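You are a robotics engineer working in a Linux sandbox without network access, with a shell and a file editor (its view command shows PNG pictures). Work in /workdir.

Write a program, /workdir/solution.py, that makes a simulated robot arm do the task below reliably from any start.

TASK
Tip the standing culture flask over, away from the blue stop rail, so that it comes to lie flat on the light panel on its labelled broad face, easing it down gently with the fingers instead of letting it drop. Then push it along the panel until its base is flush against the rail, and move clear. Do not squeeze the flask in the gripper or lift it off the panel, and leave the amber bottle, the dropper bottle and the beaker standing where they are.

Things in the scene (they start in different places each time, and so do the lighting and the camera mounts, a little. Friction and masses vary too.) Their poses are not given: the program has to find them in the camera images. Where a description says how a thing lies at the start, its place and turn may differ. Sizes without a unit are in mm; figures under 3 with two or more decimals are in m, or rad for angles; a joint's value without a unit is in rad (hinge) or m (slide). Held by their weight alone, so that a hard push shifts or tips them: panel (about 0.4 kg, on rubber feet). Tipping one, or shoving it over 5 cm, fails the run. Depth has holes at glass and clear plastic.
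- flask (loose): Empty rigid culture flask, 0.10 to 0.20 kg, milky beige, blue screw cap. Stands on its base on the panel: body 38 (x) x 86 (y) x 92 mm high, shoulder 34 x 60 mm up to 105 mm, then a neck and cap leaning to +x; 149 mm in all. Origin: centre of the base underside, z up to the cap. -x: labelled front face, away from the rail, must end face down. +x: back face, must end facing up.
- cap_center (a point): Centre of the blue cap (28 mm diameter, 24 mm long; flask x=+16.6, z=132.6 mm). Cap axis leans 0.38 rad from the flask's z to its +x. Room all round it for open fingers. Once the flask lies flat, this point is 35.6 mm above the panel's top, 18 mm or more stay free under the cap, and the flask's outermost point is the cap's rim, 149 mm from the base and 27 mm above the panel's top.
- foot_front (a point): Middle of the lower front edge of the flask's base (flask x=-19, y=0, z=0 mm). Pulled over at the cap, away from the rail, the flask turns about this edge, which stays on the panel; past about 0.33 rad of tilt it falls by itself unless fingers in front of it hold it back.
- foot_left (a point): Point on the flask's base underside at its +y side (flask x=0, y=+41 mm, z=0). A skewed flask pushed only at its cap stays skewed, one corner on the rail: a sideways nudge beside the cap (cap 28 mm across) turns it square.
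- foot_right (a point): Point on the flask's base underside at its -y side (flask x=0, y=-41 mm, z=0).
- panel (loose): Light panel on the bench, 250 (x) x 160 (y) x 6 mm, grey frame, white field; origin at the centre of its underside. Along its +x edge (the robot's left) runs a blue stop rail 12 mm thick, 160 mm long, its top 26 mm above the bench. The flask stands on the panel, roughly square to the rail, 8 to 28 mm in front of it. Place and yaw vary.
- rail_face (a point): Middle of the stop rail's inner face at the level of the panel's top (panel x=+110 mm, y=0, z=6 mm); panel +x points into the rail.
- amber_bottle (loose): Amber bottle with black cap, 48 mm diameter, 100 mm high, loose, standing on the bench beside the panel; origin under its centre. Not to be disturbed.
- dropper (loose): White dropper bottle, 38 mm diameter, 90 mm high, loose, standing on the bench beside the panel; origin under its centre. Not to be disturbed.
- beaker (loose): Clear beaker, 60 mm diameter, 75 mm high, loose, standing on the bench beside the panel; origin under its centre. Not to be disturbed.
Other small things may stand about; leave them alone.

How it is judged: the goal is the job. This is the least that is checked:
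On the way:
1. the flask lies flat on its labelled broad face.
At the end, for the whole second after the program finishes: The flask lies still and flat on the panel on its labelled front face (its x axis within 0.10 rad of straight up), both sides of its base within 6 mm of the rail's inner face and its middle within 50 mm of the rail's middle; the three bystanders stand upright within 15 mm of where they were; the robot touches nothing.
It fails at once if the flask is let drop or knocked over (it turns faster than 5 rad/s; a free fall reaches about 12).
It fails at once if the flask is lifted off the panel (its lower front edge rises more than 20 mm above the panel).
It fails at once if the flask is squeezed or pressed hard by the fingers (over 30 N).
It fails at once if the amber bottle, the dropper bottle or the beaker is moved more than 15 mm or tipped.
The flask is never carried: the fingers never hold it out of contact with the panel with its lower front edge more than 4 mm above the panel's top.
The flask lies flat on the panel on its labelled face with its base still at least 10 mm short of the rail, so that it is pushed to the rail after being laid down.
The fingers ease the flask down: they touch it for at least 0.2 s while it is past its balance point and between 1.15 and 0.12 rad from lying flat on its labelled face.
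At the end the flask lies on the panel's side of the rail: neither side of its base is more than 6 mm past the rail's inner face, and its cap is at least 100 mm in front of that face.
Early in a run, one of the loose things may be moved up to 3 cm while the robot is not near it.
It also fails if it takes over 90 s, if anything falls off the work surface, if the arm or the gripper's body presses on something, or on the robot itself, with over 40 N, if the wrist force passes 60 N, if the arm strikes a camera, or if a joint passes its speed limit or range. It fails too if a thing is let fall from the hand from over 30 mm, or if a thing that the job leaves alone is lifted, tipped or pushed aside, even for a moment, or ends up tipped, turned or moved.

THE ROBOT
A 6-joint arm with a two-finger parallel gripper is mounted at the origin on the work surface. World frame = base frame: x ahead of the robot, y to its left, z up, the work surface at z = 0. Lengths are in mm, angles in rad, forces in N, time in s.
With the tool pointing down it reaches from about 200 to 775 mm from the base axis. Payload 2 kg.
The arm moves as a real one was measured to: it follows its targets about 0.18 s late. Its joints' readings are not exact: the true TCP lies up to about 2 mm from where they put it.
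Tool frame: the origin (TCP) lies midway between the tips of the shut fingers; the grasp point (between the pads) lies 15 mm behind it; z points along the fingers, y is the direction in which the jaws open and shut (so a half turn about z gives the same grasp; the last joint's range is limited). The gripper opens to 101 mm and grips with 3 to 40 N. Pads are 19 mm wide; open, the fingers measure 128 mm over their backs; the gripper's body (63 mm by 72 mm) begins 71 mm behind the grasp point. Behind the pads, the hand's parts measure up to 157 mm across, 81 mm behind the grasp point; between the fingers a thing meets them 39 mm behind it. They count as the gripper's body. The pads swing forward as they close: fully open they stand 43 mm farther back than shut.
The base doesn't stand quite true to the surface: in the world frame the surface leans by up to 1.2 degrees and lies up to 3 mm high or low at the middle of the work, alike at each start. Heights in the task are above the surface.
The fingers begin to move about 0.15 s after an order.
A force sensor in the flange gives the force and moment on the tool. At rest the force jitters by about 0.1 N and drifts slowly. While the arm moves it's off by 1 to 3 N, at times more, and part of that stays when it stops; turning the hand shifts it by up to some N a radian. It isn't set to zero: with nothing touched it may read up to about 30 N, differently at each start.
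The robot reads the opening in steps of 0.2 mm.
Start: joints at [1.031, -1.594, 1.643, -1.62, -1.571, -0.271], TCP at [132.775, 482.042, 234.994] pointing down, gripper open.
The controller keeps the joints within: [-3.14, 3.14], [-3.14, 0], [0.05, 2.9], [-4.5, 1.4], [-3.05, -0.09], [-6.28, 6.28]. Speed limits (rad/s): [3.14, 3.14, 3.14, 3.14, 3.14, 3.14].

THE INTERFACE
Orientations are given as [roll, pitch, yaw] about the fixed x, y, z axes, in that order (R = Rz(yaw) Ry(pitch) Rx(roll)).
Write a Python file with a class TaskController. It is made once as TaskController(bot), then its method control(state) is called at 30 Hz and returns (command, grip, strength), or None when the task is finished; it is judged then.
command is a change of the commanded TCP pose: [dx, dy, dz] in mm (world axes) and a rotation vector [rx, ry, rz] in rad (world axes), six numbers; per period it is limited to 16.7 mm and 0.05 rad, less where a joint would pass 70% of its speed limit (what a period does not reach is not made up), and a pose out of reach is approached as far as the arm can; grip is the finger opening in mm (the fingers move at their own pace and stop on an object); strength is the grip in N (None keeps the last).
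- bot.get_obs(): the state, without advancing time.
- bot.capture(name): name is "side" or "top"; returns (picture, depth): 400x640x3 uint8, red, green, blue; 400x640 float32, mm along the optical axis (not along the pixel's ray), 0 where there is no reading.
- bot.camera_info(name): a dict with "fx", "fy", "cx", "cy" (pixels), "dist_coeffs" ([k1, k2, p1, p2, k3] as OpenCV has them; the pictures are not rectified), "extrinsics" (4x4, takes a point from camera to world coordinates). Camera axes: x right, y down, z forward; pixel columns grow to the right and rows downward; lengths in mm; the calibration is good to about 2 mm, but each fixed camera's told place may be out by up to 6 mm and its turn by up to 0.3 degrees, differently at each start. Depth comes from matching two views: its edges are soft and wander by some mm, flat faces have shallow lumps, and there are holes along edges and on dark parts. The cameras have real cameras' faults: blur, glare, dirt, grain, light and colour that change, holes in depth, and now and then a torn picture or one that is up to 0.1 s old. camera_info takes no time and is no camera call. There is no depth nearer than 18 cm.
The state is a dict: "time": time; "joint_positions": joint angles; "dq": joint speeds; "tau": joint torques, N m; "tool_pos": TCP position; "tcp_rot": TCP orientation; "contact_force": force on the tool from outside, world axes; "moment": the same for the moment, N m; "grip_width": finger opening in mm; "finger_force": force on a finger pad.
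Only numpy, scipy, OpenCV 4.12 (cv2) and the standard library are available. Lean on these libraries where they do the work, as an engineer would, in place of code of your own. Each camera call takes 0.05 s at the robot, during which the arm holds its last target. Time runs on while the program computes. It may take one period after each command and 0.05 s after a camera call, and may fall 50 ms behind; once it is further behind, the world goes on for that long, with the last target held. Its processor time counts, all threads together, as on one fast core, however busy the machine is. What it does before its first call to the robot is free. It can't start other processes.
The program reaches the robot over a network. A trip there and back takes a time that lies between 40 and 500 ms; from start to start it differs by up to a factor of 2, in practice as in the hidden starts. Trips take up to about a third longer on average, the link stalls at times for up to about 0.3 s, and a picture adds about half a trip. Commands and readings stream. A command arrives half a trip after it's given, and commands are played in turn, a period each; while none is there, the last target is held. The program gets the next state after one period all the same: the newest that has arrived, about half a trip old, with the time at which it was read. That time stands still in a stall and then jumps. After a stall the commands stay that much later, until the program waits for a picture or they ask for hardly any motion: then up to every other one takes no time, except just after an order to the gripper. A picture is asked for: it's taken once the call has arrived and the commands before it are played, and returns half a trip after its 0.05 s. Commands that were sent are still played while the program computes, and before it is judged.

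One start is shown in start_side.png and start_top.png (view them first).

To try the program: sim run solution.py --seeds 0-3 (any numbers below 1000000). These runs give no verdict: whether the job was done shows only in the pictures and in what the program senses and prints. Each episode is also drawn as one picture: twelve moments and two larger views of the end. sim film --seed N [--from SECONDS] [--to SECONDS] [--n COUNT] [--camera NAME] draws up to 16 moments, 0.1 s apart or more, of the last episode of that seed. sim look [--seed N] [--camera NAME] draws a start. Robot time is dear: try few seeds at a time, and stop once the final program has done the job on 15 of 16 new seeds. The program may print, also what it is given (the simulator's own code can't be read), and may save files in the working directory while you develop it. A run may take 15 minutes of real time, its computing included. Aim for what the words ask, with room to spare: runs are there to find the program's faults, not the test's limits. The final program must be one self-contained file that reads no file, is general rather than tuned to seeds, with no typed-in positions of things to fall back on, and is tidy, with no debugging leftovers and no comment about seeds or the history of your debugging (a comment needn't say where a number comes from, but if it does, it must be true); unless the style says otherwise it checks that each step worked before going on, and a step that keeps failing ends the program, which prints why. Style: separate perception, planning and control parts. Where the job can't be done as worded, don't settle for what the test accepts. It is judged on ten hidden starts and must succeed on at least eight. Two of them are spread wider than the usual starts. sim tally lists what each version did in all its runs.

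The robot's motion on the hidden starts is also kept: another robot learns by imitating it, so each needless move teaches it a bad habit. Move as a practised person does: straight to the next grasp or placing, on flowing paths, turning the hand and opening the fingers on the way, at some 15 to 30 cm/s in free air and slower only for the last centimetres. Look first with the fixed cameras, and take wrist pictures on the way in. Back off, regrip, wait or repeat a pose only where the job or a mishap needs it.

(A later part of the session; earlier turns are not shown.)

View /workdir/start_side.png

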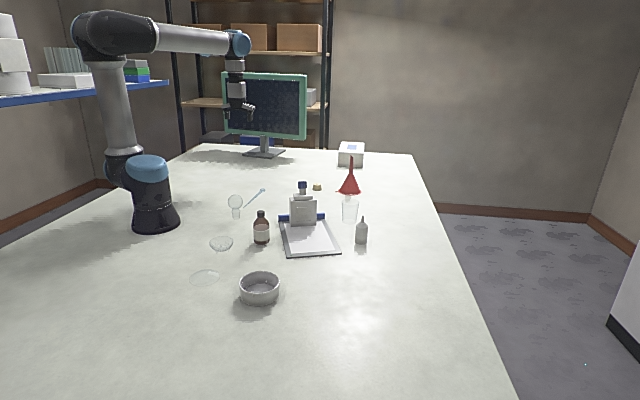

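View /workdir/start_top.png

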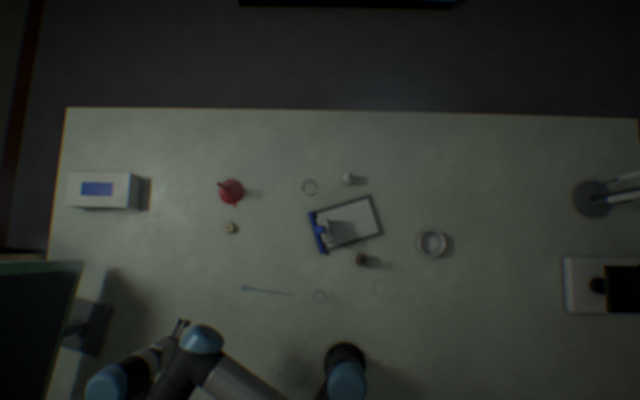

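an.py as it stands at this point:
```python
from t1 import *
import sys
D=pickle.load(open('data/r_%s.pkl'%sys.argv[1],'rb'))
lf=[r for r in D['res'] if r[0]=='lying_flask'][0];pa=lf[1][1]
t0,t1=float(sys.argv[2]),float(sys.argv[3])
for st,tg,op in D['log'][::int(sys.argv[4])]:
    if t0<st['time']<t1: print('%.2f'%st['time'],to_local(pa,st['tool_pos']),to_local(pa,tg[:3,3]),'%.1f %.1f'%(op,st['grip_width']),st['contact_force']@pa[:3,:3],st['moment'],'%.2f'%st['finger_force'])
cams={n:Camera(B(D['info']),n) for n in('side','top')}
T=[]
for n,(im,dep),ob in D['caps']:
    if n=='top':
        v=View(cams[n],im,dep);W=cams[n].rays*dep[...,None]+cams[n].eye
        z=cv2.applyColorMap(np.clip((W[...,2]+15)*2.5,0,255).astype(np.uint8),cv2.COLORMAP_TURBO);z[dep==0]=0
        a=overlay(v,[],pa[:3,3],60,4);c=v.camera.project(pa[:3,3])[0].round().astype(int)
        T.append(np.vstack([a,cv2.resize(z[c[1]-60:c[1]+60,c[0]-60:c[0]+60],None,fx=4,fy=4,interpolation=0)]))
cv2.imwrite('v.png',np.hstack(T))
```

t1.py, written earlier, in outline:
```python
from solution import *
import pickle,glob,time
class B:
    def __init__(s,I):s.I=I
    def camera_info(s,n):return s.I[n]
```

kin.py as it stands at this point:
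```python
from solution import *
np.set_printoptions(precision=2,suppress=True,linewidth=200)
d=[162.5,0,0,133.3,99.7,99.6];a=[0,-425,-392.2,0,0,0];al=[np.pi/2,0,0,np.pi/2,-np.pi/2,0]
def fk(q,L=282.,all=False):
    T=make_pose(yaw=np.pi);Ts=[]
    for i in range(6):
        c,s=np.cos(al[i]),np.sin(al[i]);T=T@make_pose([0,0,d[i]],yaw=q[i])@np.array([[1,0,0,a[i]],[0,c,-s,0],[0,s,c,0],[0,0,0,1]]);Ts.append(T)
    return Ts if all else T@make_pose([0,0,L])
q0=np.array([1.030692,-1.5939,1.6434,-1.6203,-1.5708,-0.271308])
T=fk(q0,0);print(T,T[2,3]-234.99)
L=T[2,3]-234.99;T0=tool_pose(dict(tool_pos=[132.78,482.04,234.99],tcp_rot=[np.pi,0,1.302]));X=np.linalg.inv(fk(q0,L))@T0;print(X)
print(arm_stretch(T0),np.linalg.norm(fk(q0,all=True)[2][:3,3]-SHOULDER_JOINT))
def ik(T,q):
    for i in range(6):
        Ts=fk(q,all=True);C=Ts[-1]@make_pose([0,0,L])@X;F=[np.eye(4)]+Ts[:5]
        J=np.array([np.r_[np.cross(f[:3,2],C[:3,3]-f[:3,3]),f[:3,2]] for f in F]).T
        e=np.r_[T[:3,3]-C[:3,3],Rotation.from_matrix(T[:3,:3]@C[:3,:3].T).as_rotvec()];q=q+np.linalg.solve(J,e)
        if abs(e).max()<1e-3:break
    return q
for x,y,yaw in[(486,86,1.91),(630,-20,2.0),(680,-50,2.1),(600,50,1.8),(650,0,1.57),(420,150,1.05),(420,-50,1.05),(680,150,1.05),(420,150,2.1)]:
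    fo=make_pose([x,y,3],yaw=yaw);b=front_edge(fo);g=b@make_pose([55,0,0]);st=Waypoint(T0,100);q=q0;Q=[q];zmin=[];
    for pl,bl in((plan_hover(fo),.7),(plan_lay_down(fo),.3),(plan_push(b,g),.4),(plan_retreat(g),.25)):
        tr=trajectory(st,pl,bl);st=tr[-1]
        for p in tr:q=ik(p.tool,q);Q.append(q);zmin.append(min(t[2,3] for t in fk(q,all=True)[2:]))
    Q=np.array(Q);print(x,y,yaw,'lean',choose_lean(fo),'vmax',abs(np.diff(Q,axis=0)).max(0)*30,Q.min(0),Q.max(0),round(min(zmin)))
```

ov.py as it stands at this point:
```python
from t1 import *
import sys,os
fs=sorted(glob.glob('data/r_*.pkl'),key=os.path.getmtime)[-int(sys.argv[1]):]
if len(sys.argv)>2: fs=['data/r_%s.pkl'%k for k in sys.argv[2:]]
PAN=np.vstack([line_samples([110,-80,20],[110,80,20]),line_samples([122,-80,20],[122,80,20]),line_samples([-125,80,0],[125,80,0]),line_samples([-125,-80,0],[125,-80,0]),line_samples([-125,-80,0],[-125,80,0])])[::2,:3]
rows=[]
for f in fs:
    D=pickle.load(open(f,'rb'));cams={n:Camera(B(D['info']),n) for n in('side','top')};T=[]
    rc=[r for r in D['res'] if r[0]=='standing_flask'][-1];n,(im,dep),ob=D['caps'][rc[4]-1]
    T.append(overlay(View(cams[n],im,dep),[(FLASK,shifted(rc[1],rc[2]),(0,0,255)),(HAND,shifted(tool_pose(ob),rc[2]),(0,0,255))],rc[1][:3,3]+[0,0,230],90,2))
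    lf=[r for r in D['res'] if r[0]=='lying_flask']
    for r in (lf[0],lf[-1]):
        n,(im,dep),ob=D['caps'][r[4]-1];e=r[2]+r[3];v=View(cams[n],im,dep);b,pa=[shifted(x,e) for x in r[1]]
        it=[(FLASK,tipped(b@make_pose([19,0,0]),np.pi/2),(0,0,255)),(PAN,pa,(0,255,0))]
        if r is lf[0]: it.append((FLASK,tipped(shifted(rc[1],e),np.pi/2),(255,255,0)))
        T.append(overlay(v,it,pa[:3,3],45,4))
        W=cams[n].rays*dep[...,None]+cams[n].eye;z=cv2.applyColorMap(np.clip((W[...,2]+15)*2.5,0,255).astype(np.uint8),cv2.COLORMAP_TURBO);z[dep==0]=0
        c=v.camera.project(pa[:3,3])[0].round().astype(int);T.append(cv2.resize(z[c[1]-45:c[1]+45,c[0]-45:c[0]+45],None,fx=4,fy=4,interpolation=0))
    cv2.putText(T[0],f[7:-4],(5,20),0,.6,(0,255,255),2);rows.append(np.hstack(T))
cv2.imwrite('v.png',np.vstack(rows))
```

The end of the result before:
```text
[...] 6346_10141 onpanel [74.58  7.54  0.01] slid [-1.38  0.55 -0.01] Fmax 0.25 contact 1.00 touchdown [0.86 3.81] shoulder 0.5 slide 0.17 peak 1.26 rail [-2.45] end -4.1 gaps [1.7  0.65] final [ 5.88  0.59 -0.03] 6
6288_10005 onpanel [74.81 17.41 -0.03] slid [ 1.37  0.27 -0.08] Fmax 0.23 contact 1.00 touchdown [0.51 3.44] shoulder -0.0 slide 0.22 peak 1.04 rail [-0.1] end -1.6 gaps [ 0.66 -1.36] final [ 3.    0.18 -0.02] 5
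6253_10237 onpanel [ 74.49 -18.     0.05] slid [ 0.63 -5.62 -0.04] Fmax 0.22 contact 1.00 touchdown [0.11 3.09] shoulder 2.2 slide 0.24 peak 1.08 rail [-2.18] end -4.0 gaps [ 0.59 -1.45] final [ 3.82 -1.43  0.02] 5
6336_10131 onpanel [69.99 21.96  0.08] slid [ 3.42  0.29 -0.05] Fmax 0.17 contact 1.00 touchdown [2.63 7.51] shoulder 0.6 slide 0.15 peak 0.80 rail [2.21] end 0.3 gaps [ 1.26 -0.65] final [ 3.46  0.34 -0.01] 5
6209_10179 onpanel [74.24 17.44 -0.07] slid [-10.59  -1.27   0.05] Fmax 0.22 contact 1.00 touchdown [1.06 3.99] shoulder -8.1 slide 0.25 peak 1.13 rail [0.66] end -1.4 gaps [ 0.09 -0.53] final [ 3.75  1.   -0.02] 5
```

```bash
cd /workdir; python3 ov.py 1 6251_10040 6346_10141 6209_10179 6540_10251 6336_10131; python3 an.py 6336_10131 6.6 7.8 2 | cut -c1-75,110-130; python3 ov.py 1 6251_10040 6346_10141 6209_10179 6540_10251 6336_10131
```

View /workdir/v.png

```text
6.66 [-53.12  11.58  66.22] [-68.58  10.41  38.21] 39.0 39.0 [ -8.5    6.38
6.73 [-56.75  11.31  60.92] [-69.49  10.34  35.73] 39.0 39.0 [ -7.8    5.14
6.80 [-59.41  11.12  56.68] [-70.37  10.28  33.25] 39.0 39.0 [ -8.96   6.64
6.87 [-61.6   10.97  52.89] [-71.4   10.2   31.24] 39.8 39.0 [ -8.65   6.51
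6.93 [-63.41  10.83  49.53] [-72.92  10.08  30.46] 42.4 39.0 [ -8.05   5.66
7.00 [-64.9   10.71  46.51] [-75.     9.91  31.05] 47.0 39.0 [ -8.14   5.91
7.07 [-66.19  10.61  43.74] [-77.83   9.67  32.59] 51.8 39.0 [ -8.03   6.5 
7.13 [-67.32  10.52  41.12] [-81.93   9.32  34.97] 54.8 39.0 [ -7.71   6.22
7.20 [-68.35  10.44  38.58] [-86.59   8.93  37.73] 55.9 39.0 [ -8.26   6.28
7.25 [-69.08  10.39  36.7 ] [-89.8    8.66  39.64] 56.0 39.0 [ -8.01   6.03
7.25 [-69.08  10.39  36.7 ] [-90.89   8.57  40.29] 56.0 39.0 [ -8.01   6.03
7.25 [-69.08  10.39  36.7 ] [-90.99   8.56  40.35] 56.0 39.0 [ -8.01   6.03
7.47 [-73.18  10.11  31.68] [-90.99   8.56  40.35] 56.0 43.5 [ -7.38   6.36
7.53 [-75.39   9.95  32.05] [-90.99   8.56  40.35] 56.0 48.0 [ -7.79   7.22
7.60 [-78.42   9.65  33.38] [-90.99   8.56  40.35] 56.0 52.6 [ -7.44   6.49
7.67 [-82.11   9.3   35.3 ] [-90.99   8.56  40.35] 56.0 55.2 [ -6.66   5.99
7.73 [-85.61   8.96  37.22] [-90.99   8.56  40.35] 56.0 56.0 [ -6.5    5.69
```

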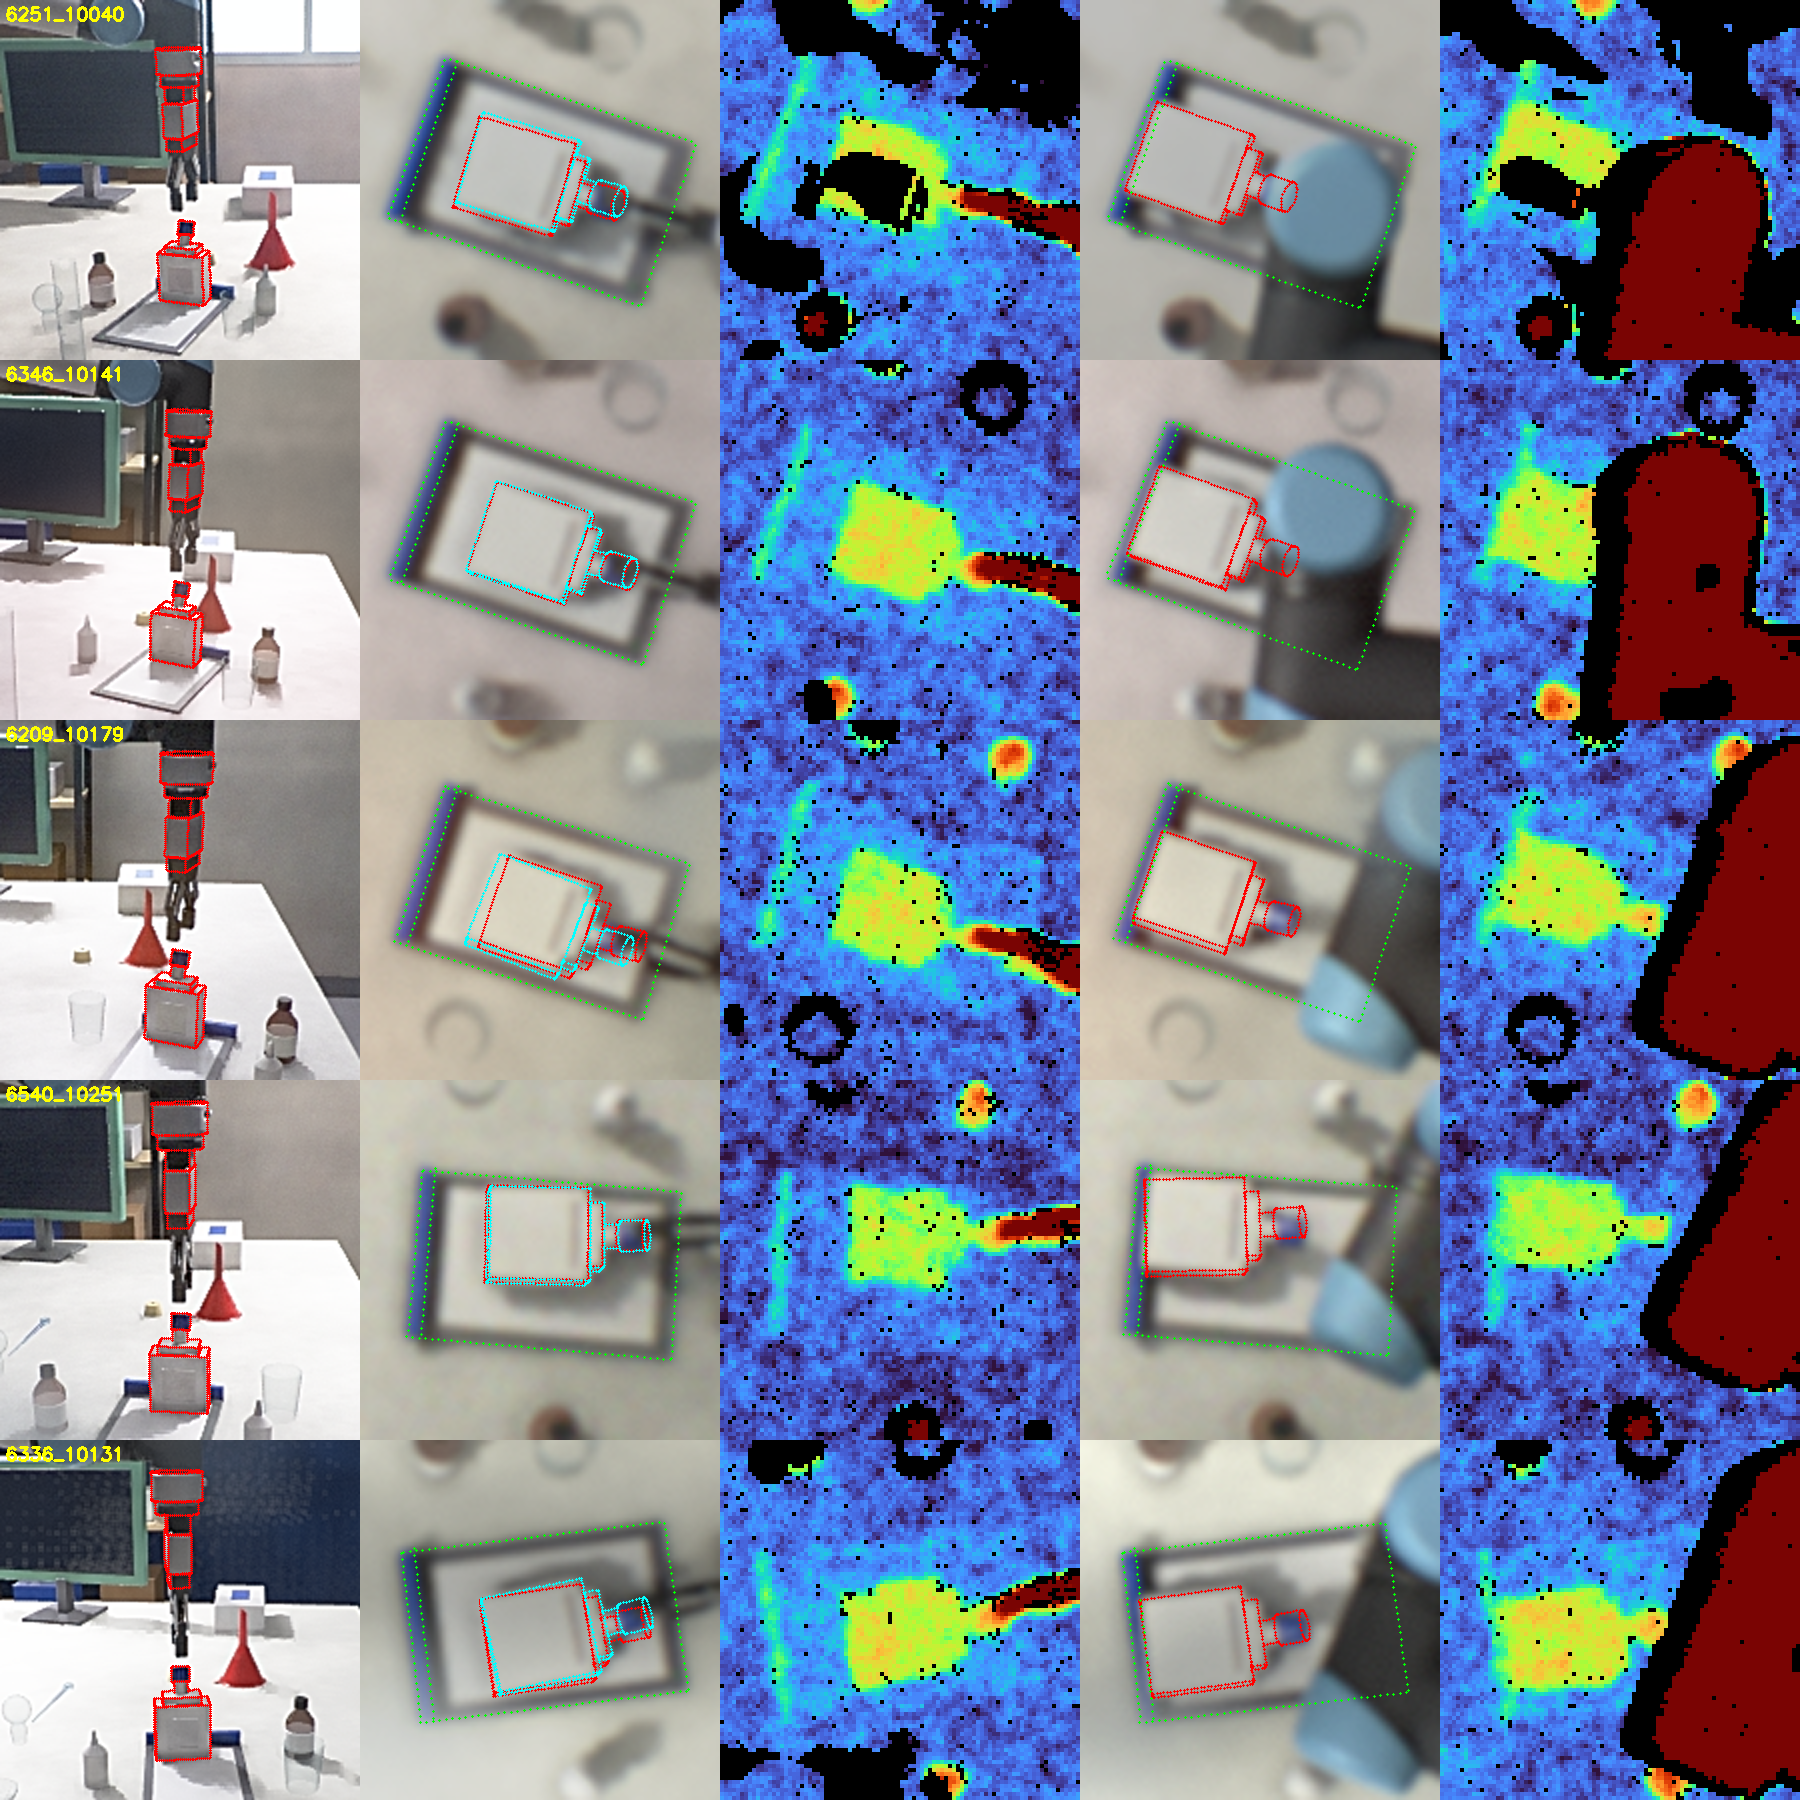

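```bash
cd /workdir; cat > t5.py <<'E'
from t1 import *
import os
T=[]
for k in ('6251_10040','6346_10141','6209_10179','6197_9953'):
    D=pickle.load(open('data/r_%s.pkl'%k,'rb'));cams={n:Camera(B(D['info']),n) for n in('side','top')};r=[]
    for n,(im,dep),ob in D['caps'][:2]:
        c=cams[n].project([[310,-300,60]])[0].round().astype(int);h=80 if n=='side' else 40;c[1]=min(c[1],400-h)
        a=im[c[1]-h:c[1]+h,c[0]-h:c[0]+h,::-1].astype(float);a=np.clip((a-np.median(a))*2.5+170,0,255).astype(np.uint8)
        d=np.dstack([(dep[c[1]-h:c[1]+h,c[0]-h:c[0]+h]>0)*np.uint8(255)]*3);print(k,n,c-h,480/2/h)
        r+=[cv2.resize(a,(480,480),interpolation=cv2.INTER_CUBIC),cv2.resize(d,(480,480),interpolation=0)]
    T.append(np.hstack(r))
cv2.imwrite('v.png',np.vstack(T))
E
python3 t5.py
```

View /workdir/v.png

```text
6251_10040 side [127 192] 3.0
6251_10040 top [390 230] 6.0
6346_10141 side [132 191] 3.0
6346_10141 top [385 237] 6.0
6209_10179 side [140 185] 3.0
6209_10179 top [383 230] 6.0
6197_9953 side [128 195] 3.0
6197_9953 top [386 234] 6.0
```

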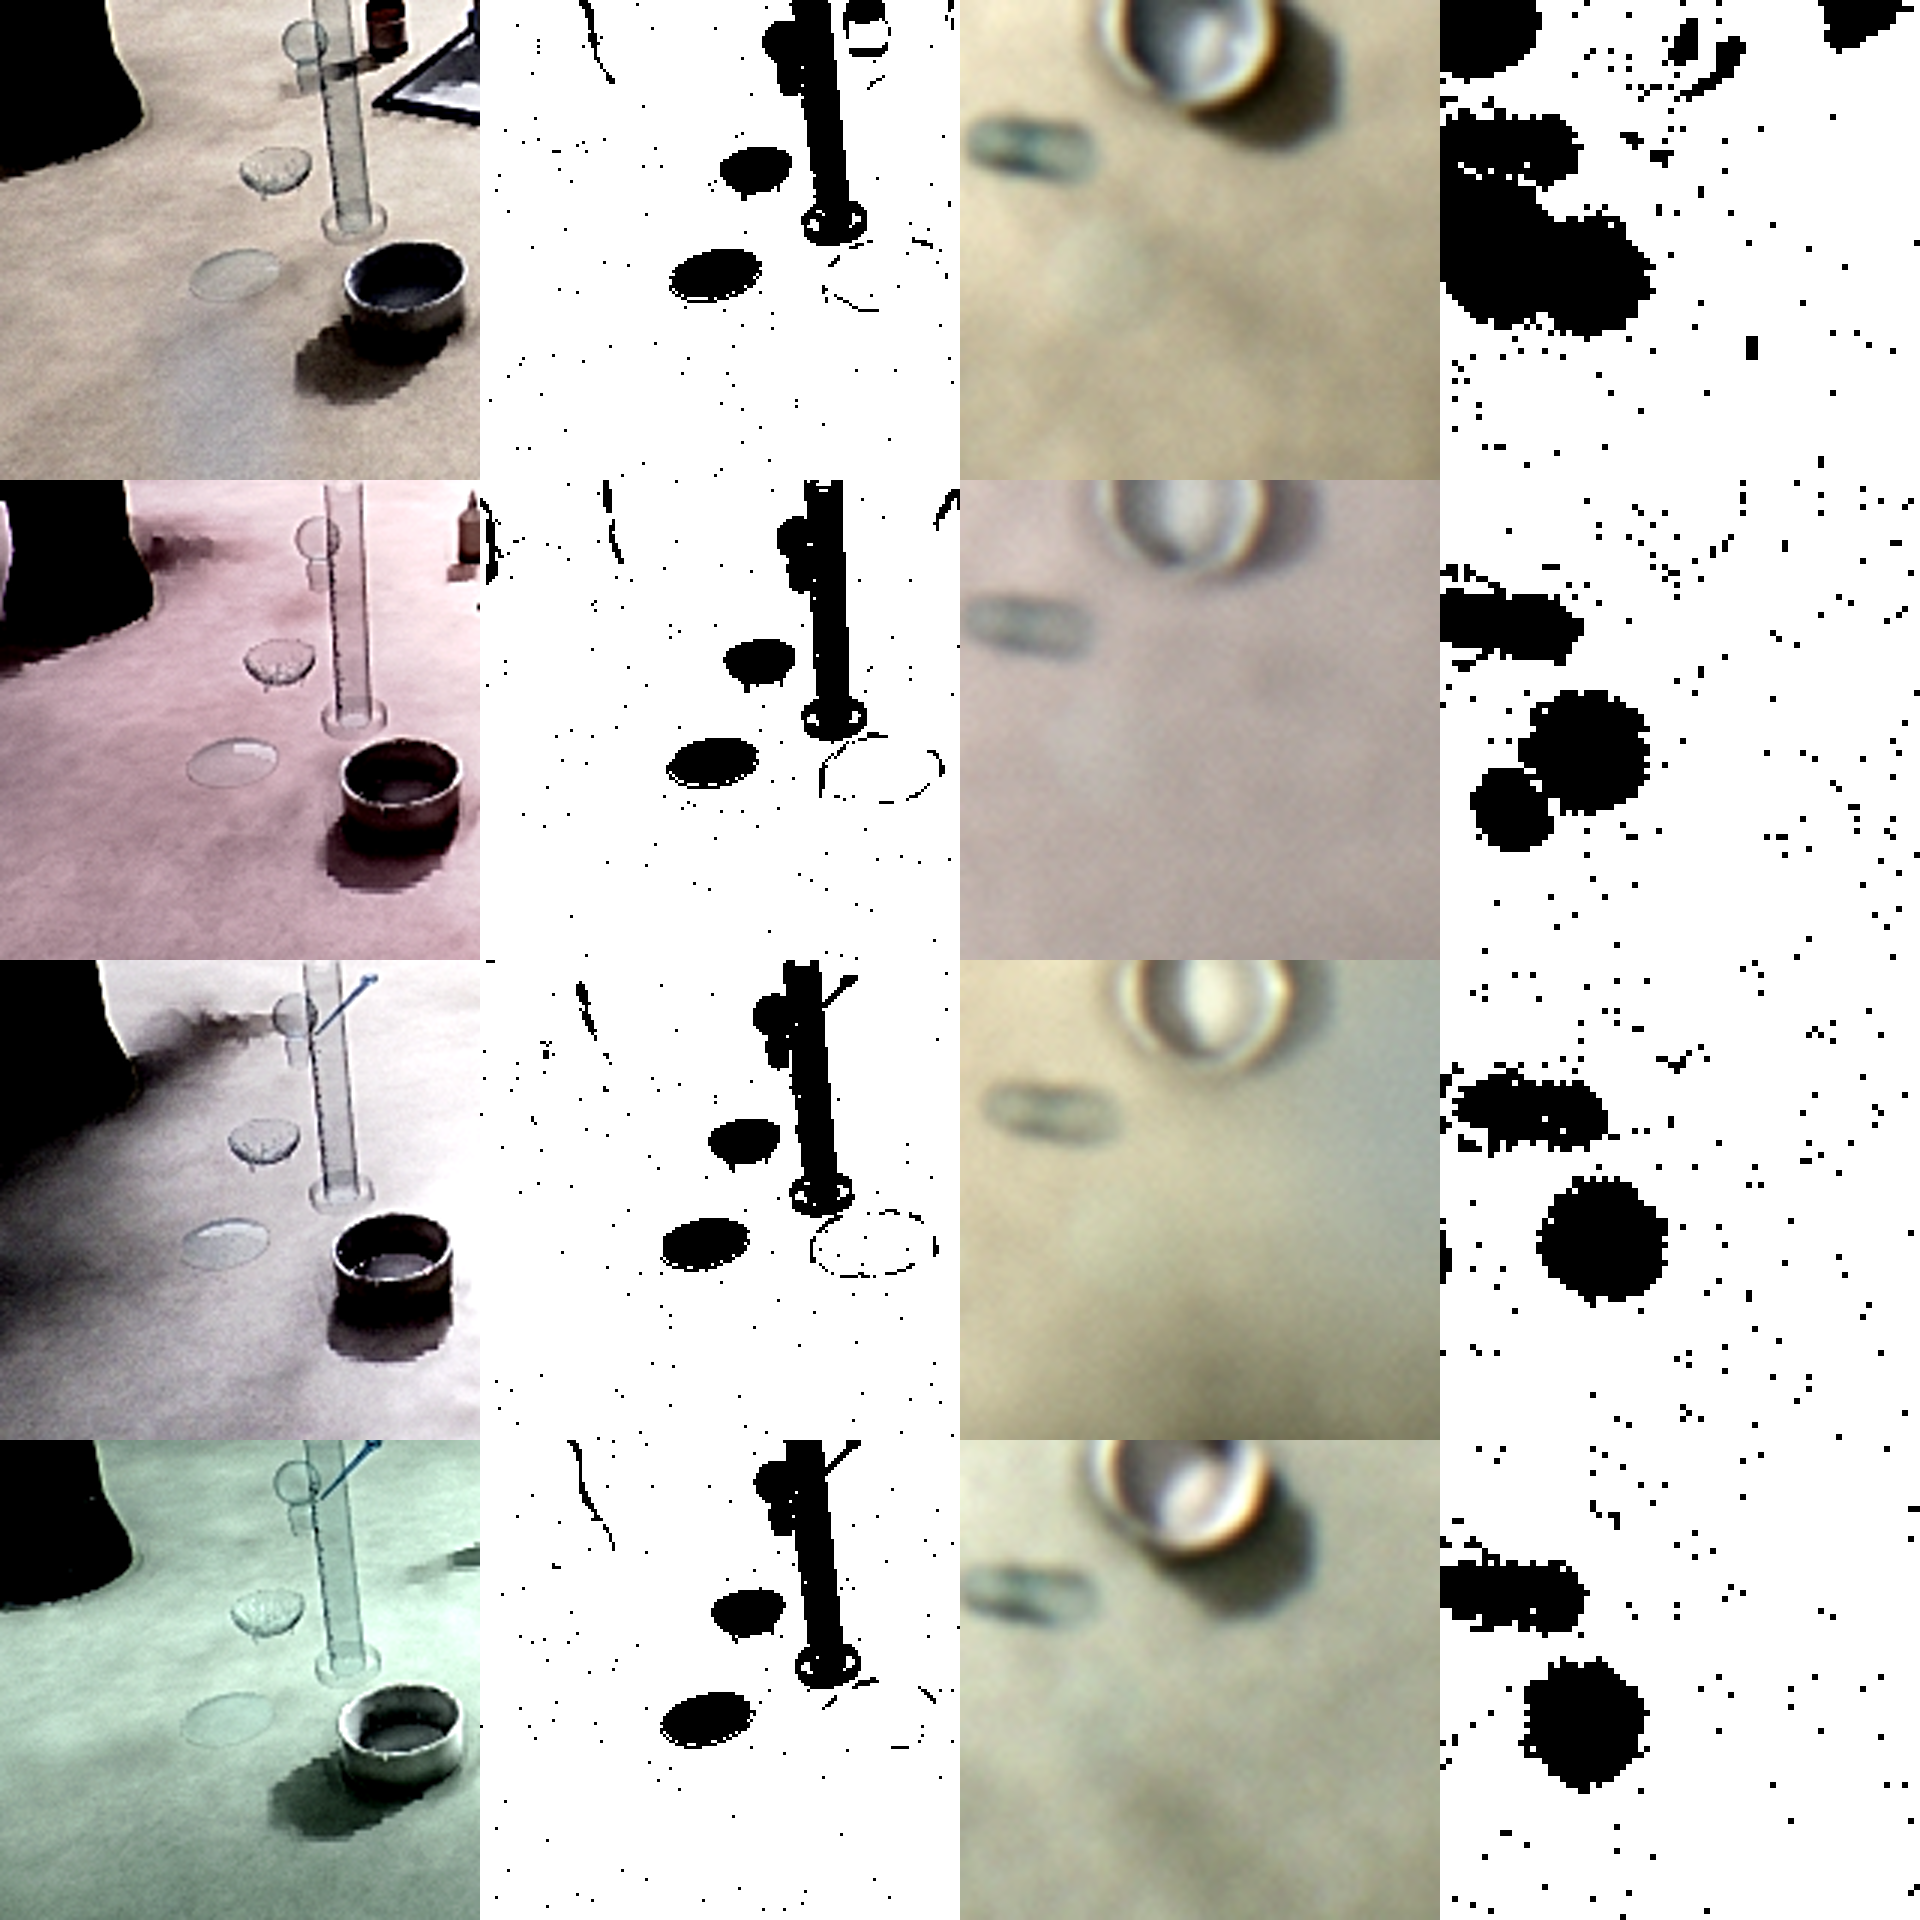

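```bash
cd /workdir; cat > t6.py <<'E'
from t1 import *
import os,io,contextlib
with contextlib.redirect_stdout(io.StringIO()):
    src=open('kin.py').read().split('for x,y,yaw in')[0];exec(src)
def arm_pts(q,tool):
    Ts=fk(q,all=True);o=[t[:3,3] for t in Ts];n=Ts[1][:3,2];out=[]
    def seg(a,b,r,name): out.extend((a+(b-a)*s,r,name) for s in np.linspace(0,1,10))
    seg(o[1],o[2],42,'fore');seg(o[2]-n*20,o[2]+n*110,42,'w1');z5=Ts[3][:3,2];seg(o[3]-z5*25,o[4],40,'w2');z6=tool[:3,2]
    seg(o[4]-z6*25,o[5],40,'w3');seg(o[5],transform(tool,[0,0,-100]),37,'hand')
    return out
def clear(q,tool,c,h):
    return min((np.hypot(max(np.linalg.norm(p[:2]-c)-16,0),max(p[2]-h,0))-r,nm) for p,r,nm in arm_pts(q,tool))
if __name__=='__main__':
  D=pickle.load(open('data/r_6346_10141.pkl','rb'));cam=Camera(B(D['info']),'side');u,v=132+353//3,191+238//3
  r=cam.rays[v,u];c=cam.eye+r*(-cam.eye[2]/r[2]);print(c)
  dep=D['caps'][0][1][1]
  print([(h,int((dep[int(p[1]),int(p[0])-4:int(p[0])+5]==0).sum())) for h in range(150,260,10) for p in cam.project(c+[0,0,h])])
  im=D['caps'][0][1][0];cv2.imwrite('v.png',cv2.resize(im[150:300,200:330,::-1],None,fx=5,fy=5,interpolation=cv2.INTER_CUBIC));print(cam.project([c+[0,0,h] for h in(180,200,220)]))
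  for f in sorted(glob.glob('data/r_*.pkl'),key=os.path.getmtime):
    D=pickle.load(open(f,'rb'));cam=Camera(B(D['info']),'side');dep=D['caps'][0][1][1]
    pres=np.mean([dep[int(p[1]),int(p[0])]==0 for p in cam.project([c+[0,0,h] for h in range(20,150,10)])])
    print(f[7:-4],pres.round(1),planar(D['res'][0][1][0]),planar(D['res'][0][1][1]),min(clear(l[0]['joint_positions'],tool_pose(l[0]),c[:2],200) for l in D['log'][::5]))
E
python3 t6.py
```

View /workdir/v.png

```text
[ 362.29 -182.8     0.  ]
[(150, 9), (160, 9), (170, 9), (180, 9), (190, 9), (200, 9), (210, 9), (220, 4), (230, 0), (240, 0), (250, 0)]
[[246.19 207.72]
 [245.87 200.29]
 [245.55 192.75]]
6363_9996 0.0 [486.45  84.8    1.93] [505.57  20.2    1.91] (np.float64(100.67626172280211), 'w1')
6435_10162 0.0 [502.31 104.12   1.16] [494.07  32.15   1.22] (np.float64(-40.0), 'w3')
6538_9953 0.0 [574.78  46.41   1.38] [540.43 -23.13   1.31] (np.float64(101.67203689021741), 'w1')
6232_10076 1.0 [589.61 207.97   1.28] [594.29 136.32   1.39] (np.float64(36.8621110336469), 'w1')
6197_9953 1.0 [660.61  65.86   1.22] [631.24  -5.12   1.33] (np.float64(106.26556079657234), 'w2')
6279_10171 0.0 [545.27  95.57   1.9 ] [567.68  24.21   1.85] (np.float64(122.84212813462759), 'w1')
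6319_10219 0.0 [528.41 -22.46   1.51] [509.01 -86.87   1.48] (np.float64(99.92326111487796), 'fore')
6540_10251 0.0 [573.97 -18.89   1.52] [539.59 -97.5    1.46] (np.float64(105.98178940186753), 'w1')
6251_10040 1.0 [453.66 236.36   1.31] [435.28 155.61   1.26] (np.float64(-12.852076692729046), 'w3')
6346_10141 1.0 [560.15 230.76   1.25] [546.52 165.81   1.25] (np.float64(24.918145448868188), 'w2')
6288_10005 0.0 [464.45  50.49   1.22] [466.79 -21.68   1.26] (np.float64(-30.168642683628963), 'hand')
6253_10237 0.2 [469.31 126.45   1.64] [453.06  44.06   1.6 ] (np.float64(72.83275305829292), 'w3')
6336_10131 0.0 [522.84  59.7    1.76] [550.2  -12.87   1.68] (np.float64(102.5676836643635), 'w1')
6209_10179 1.0 [661.34  58.32   1.22] [652.36 -27.64   1.28] (np.float64(91.28482253025544), 'w2')
```

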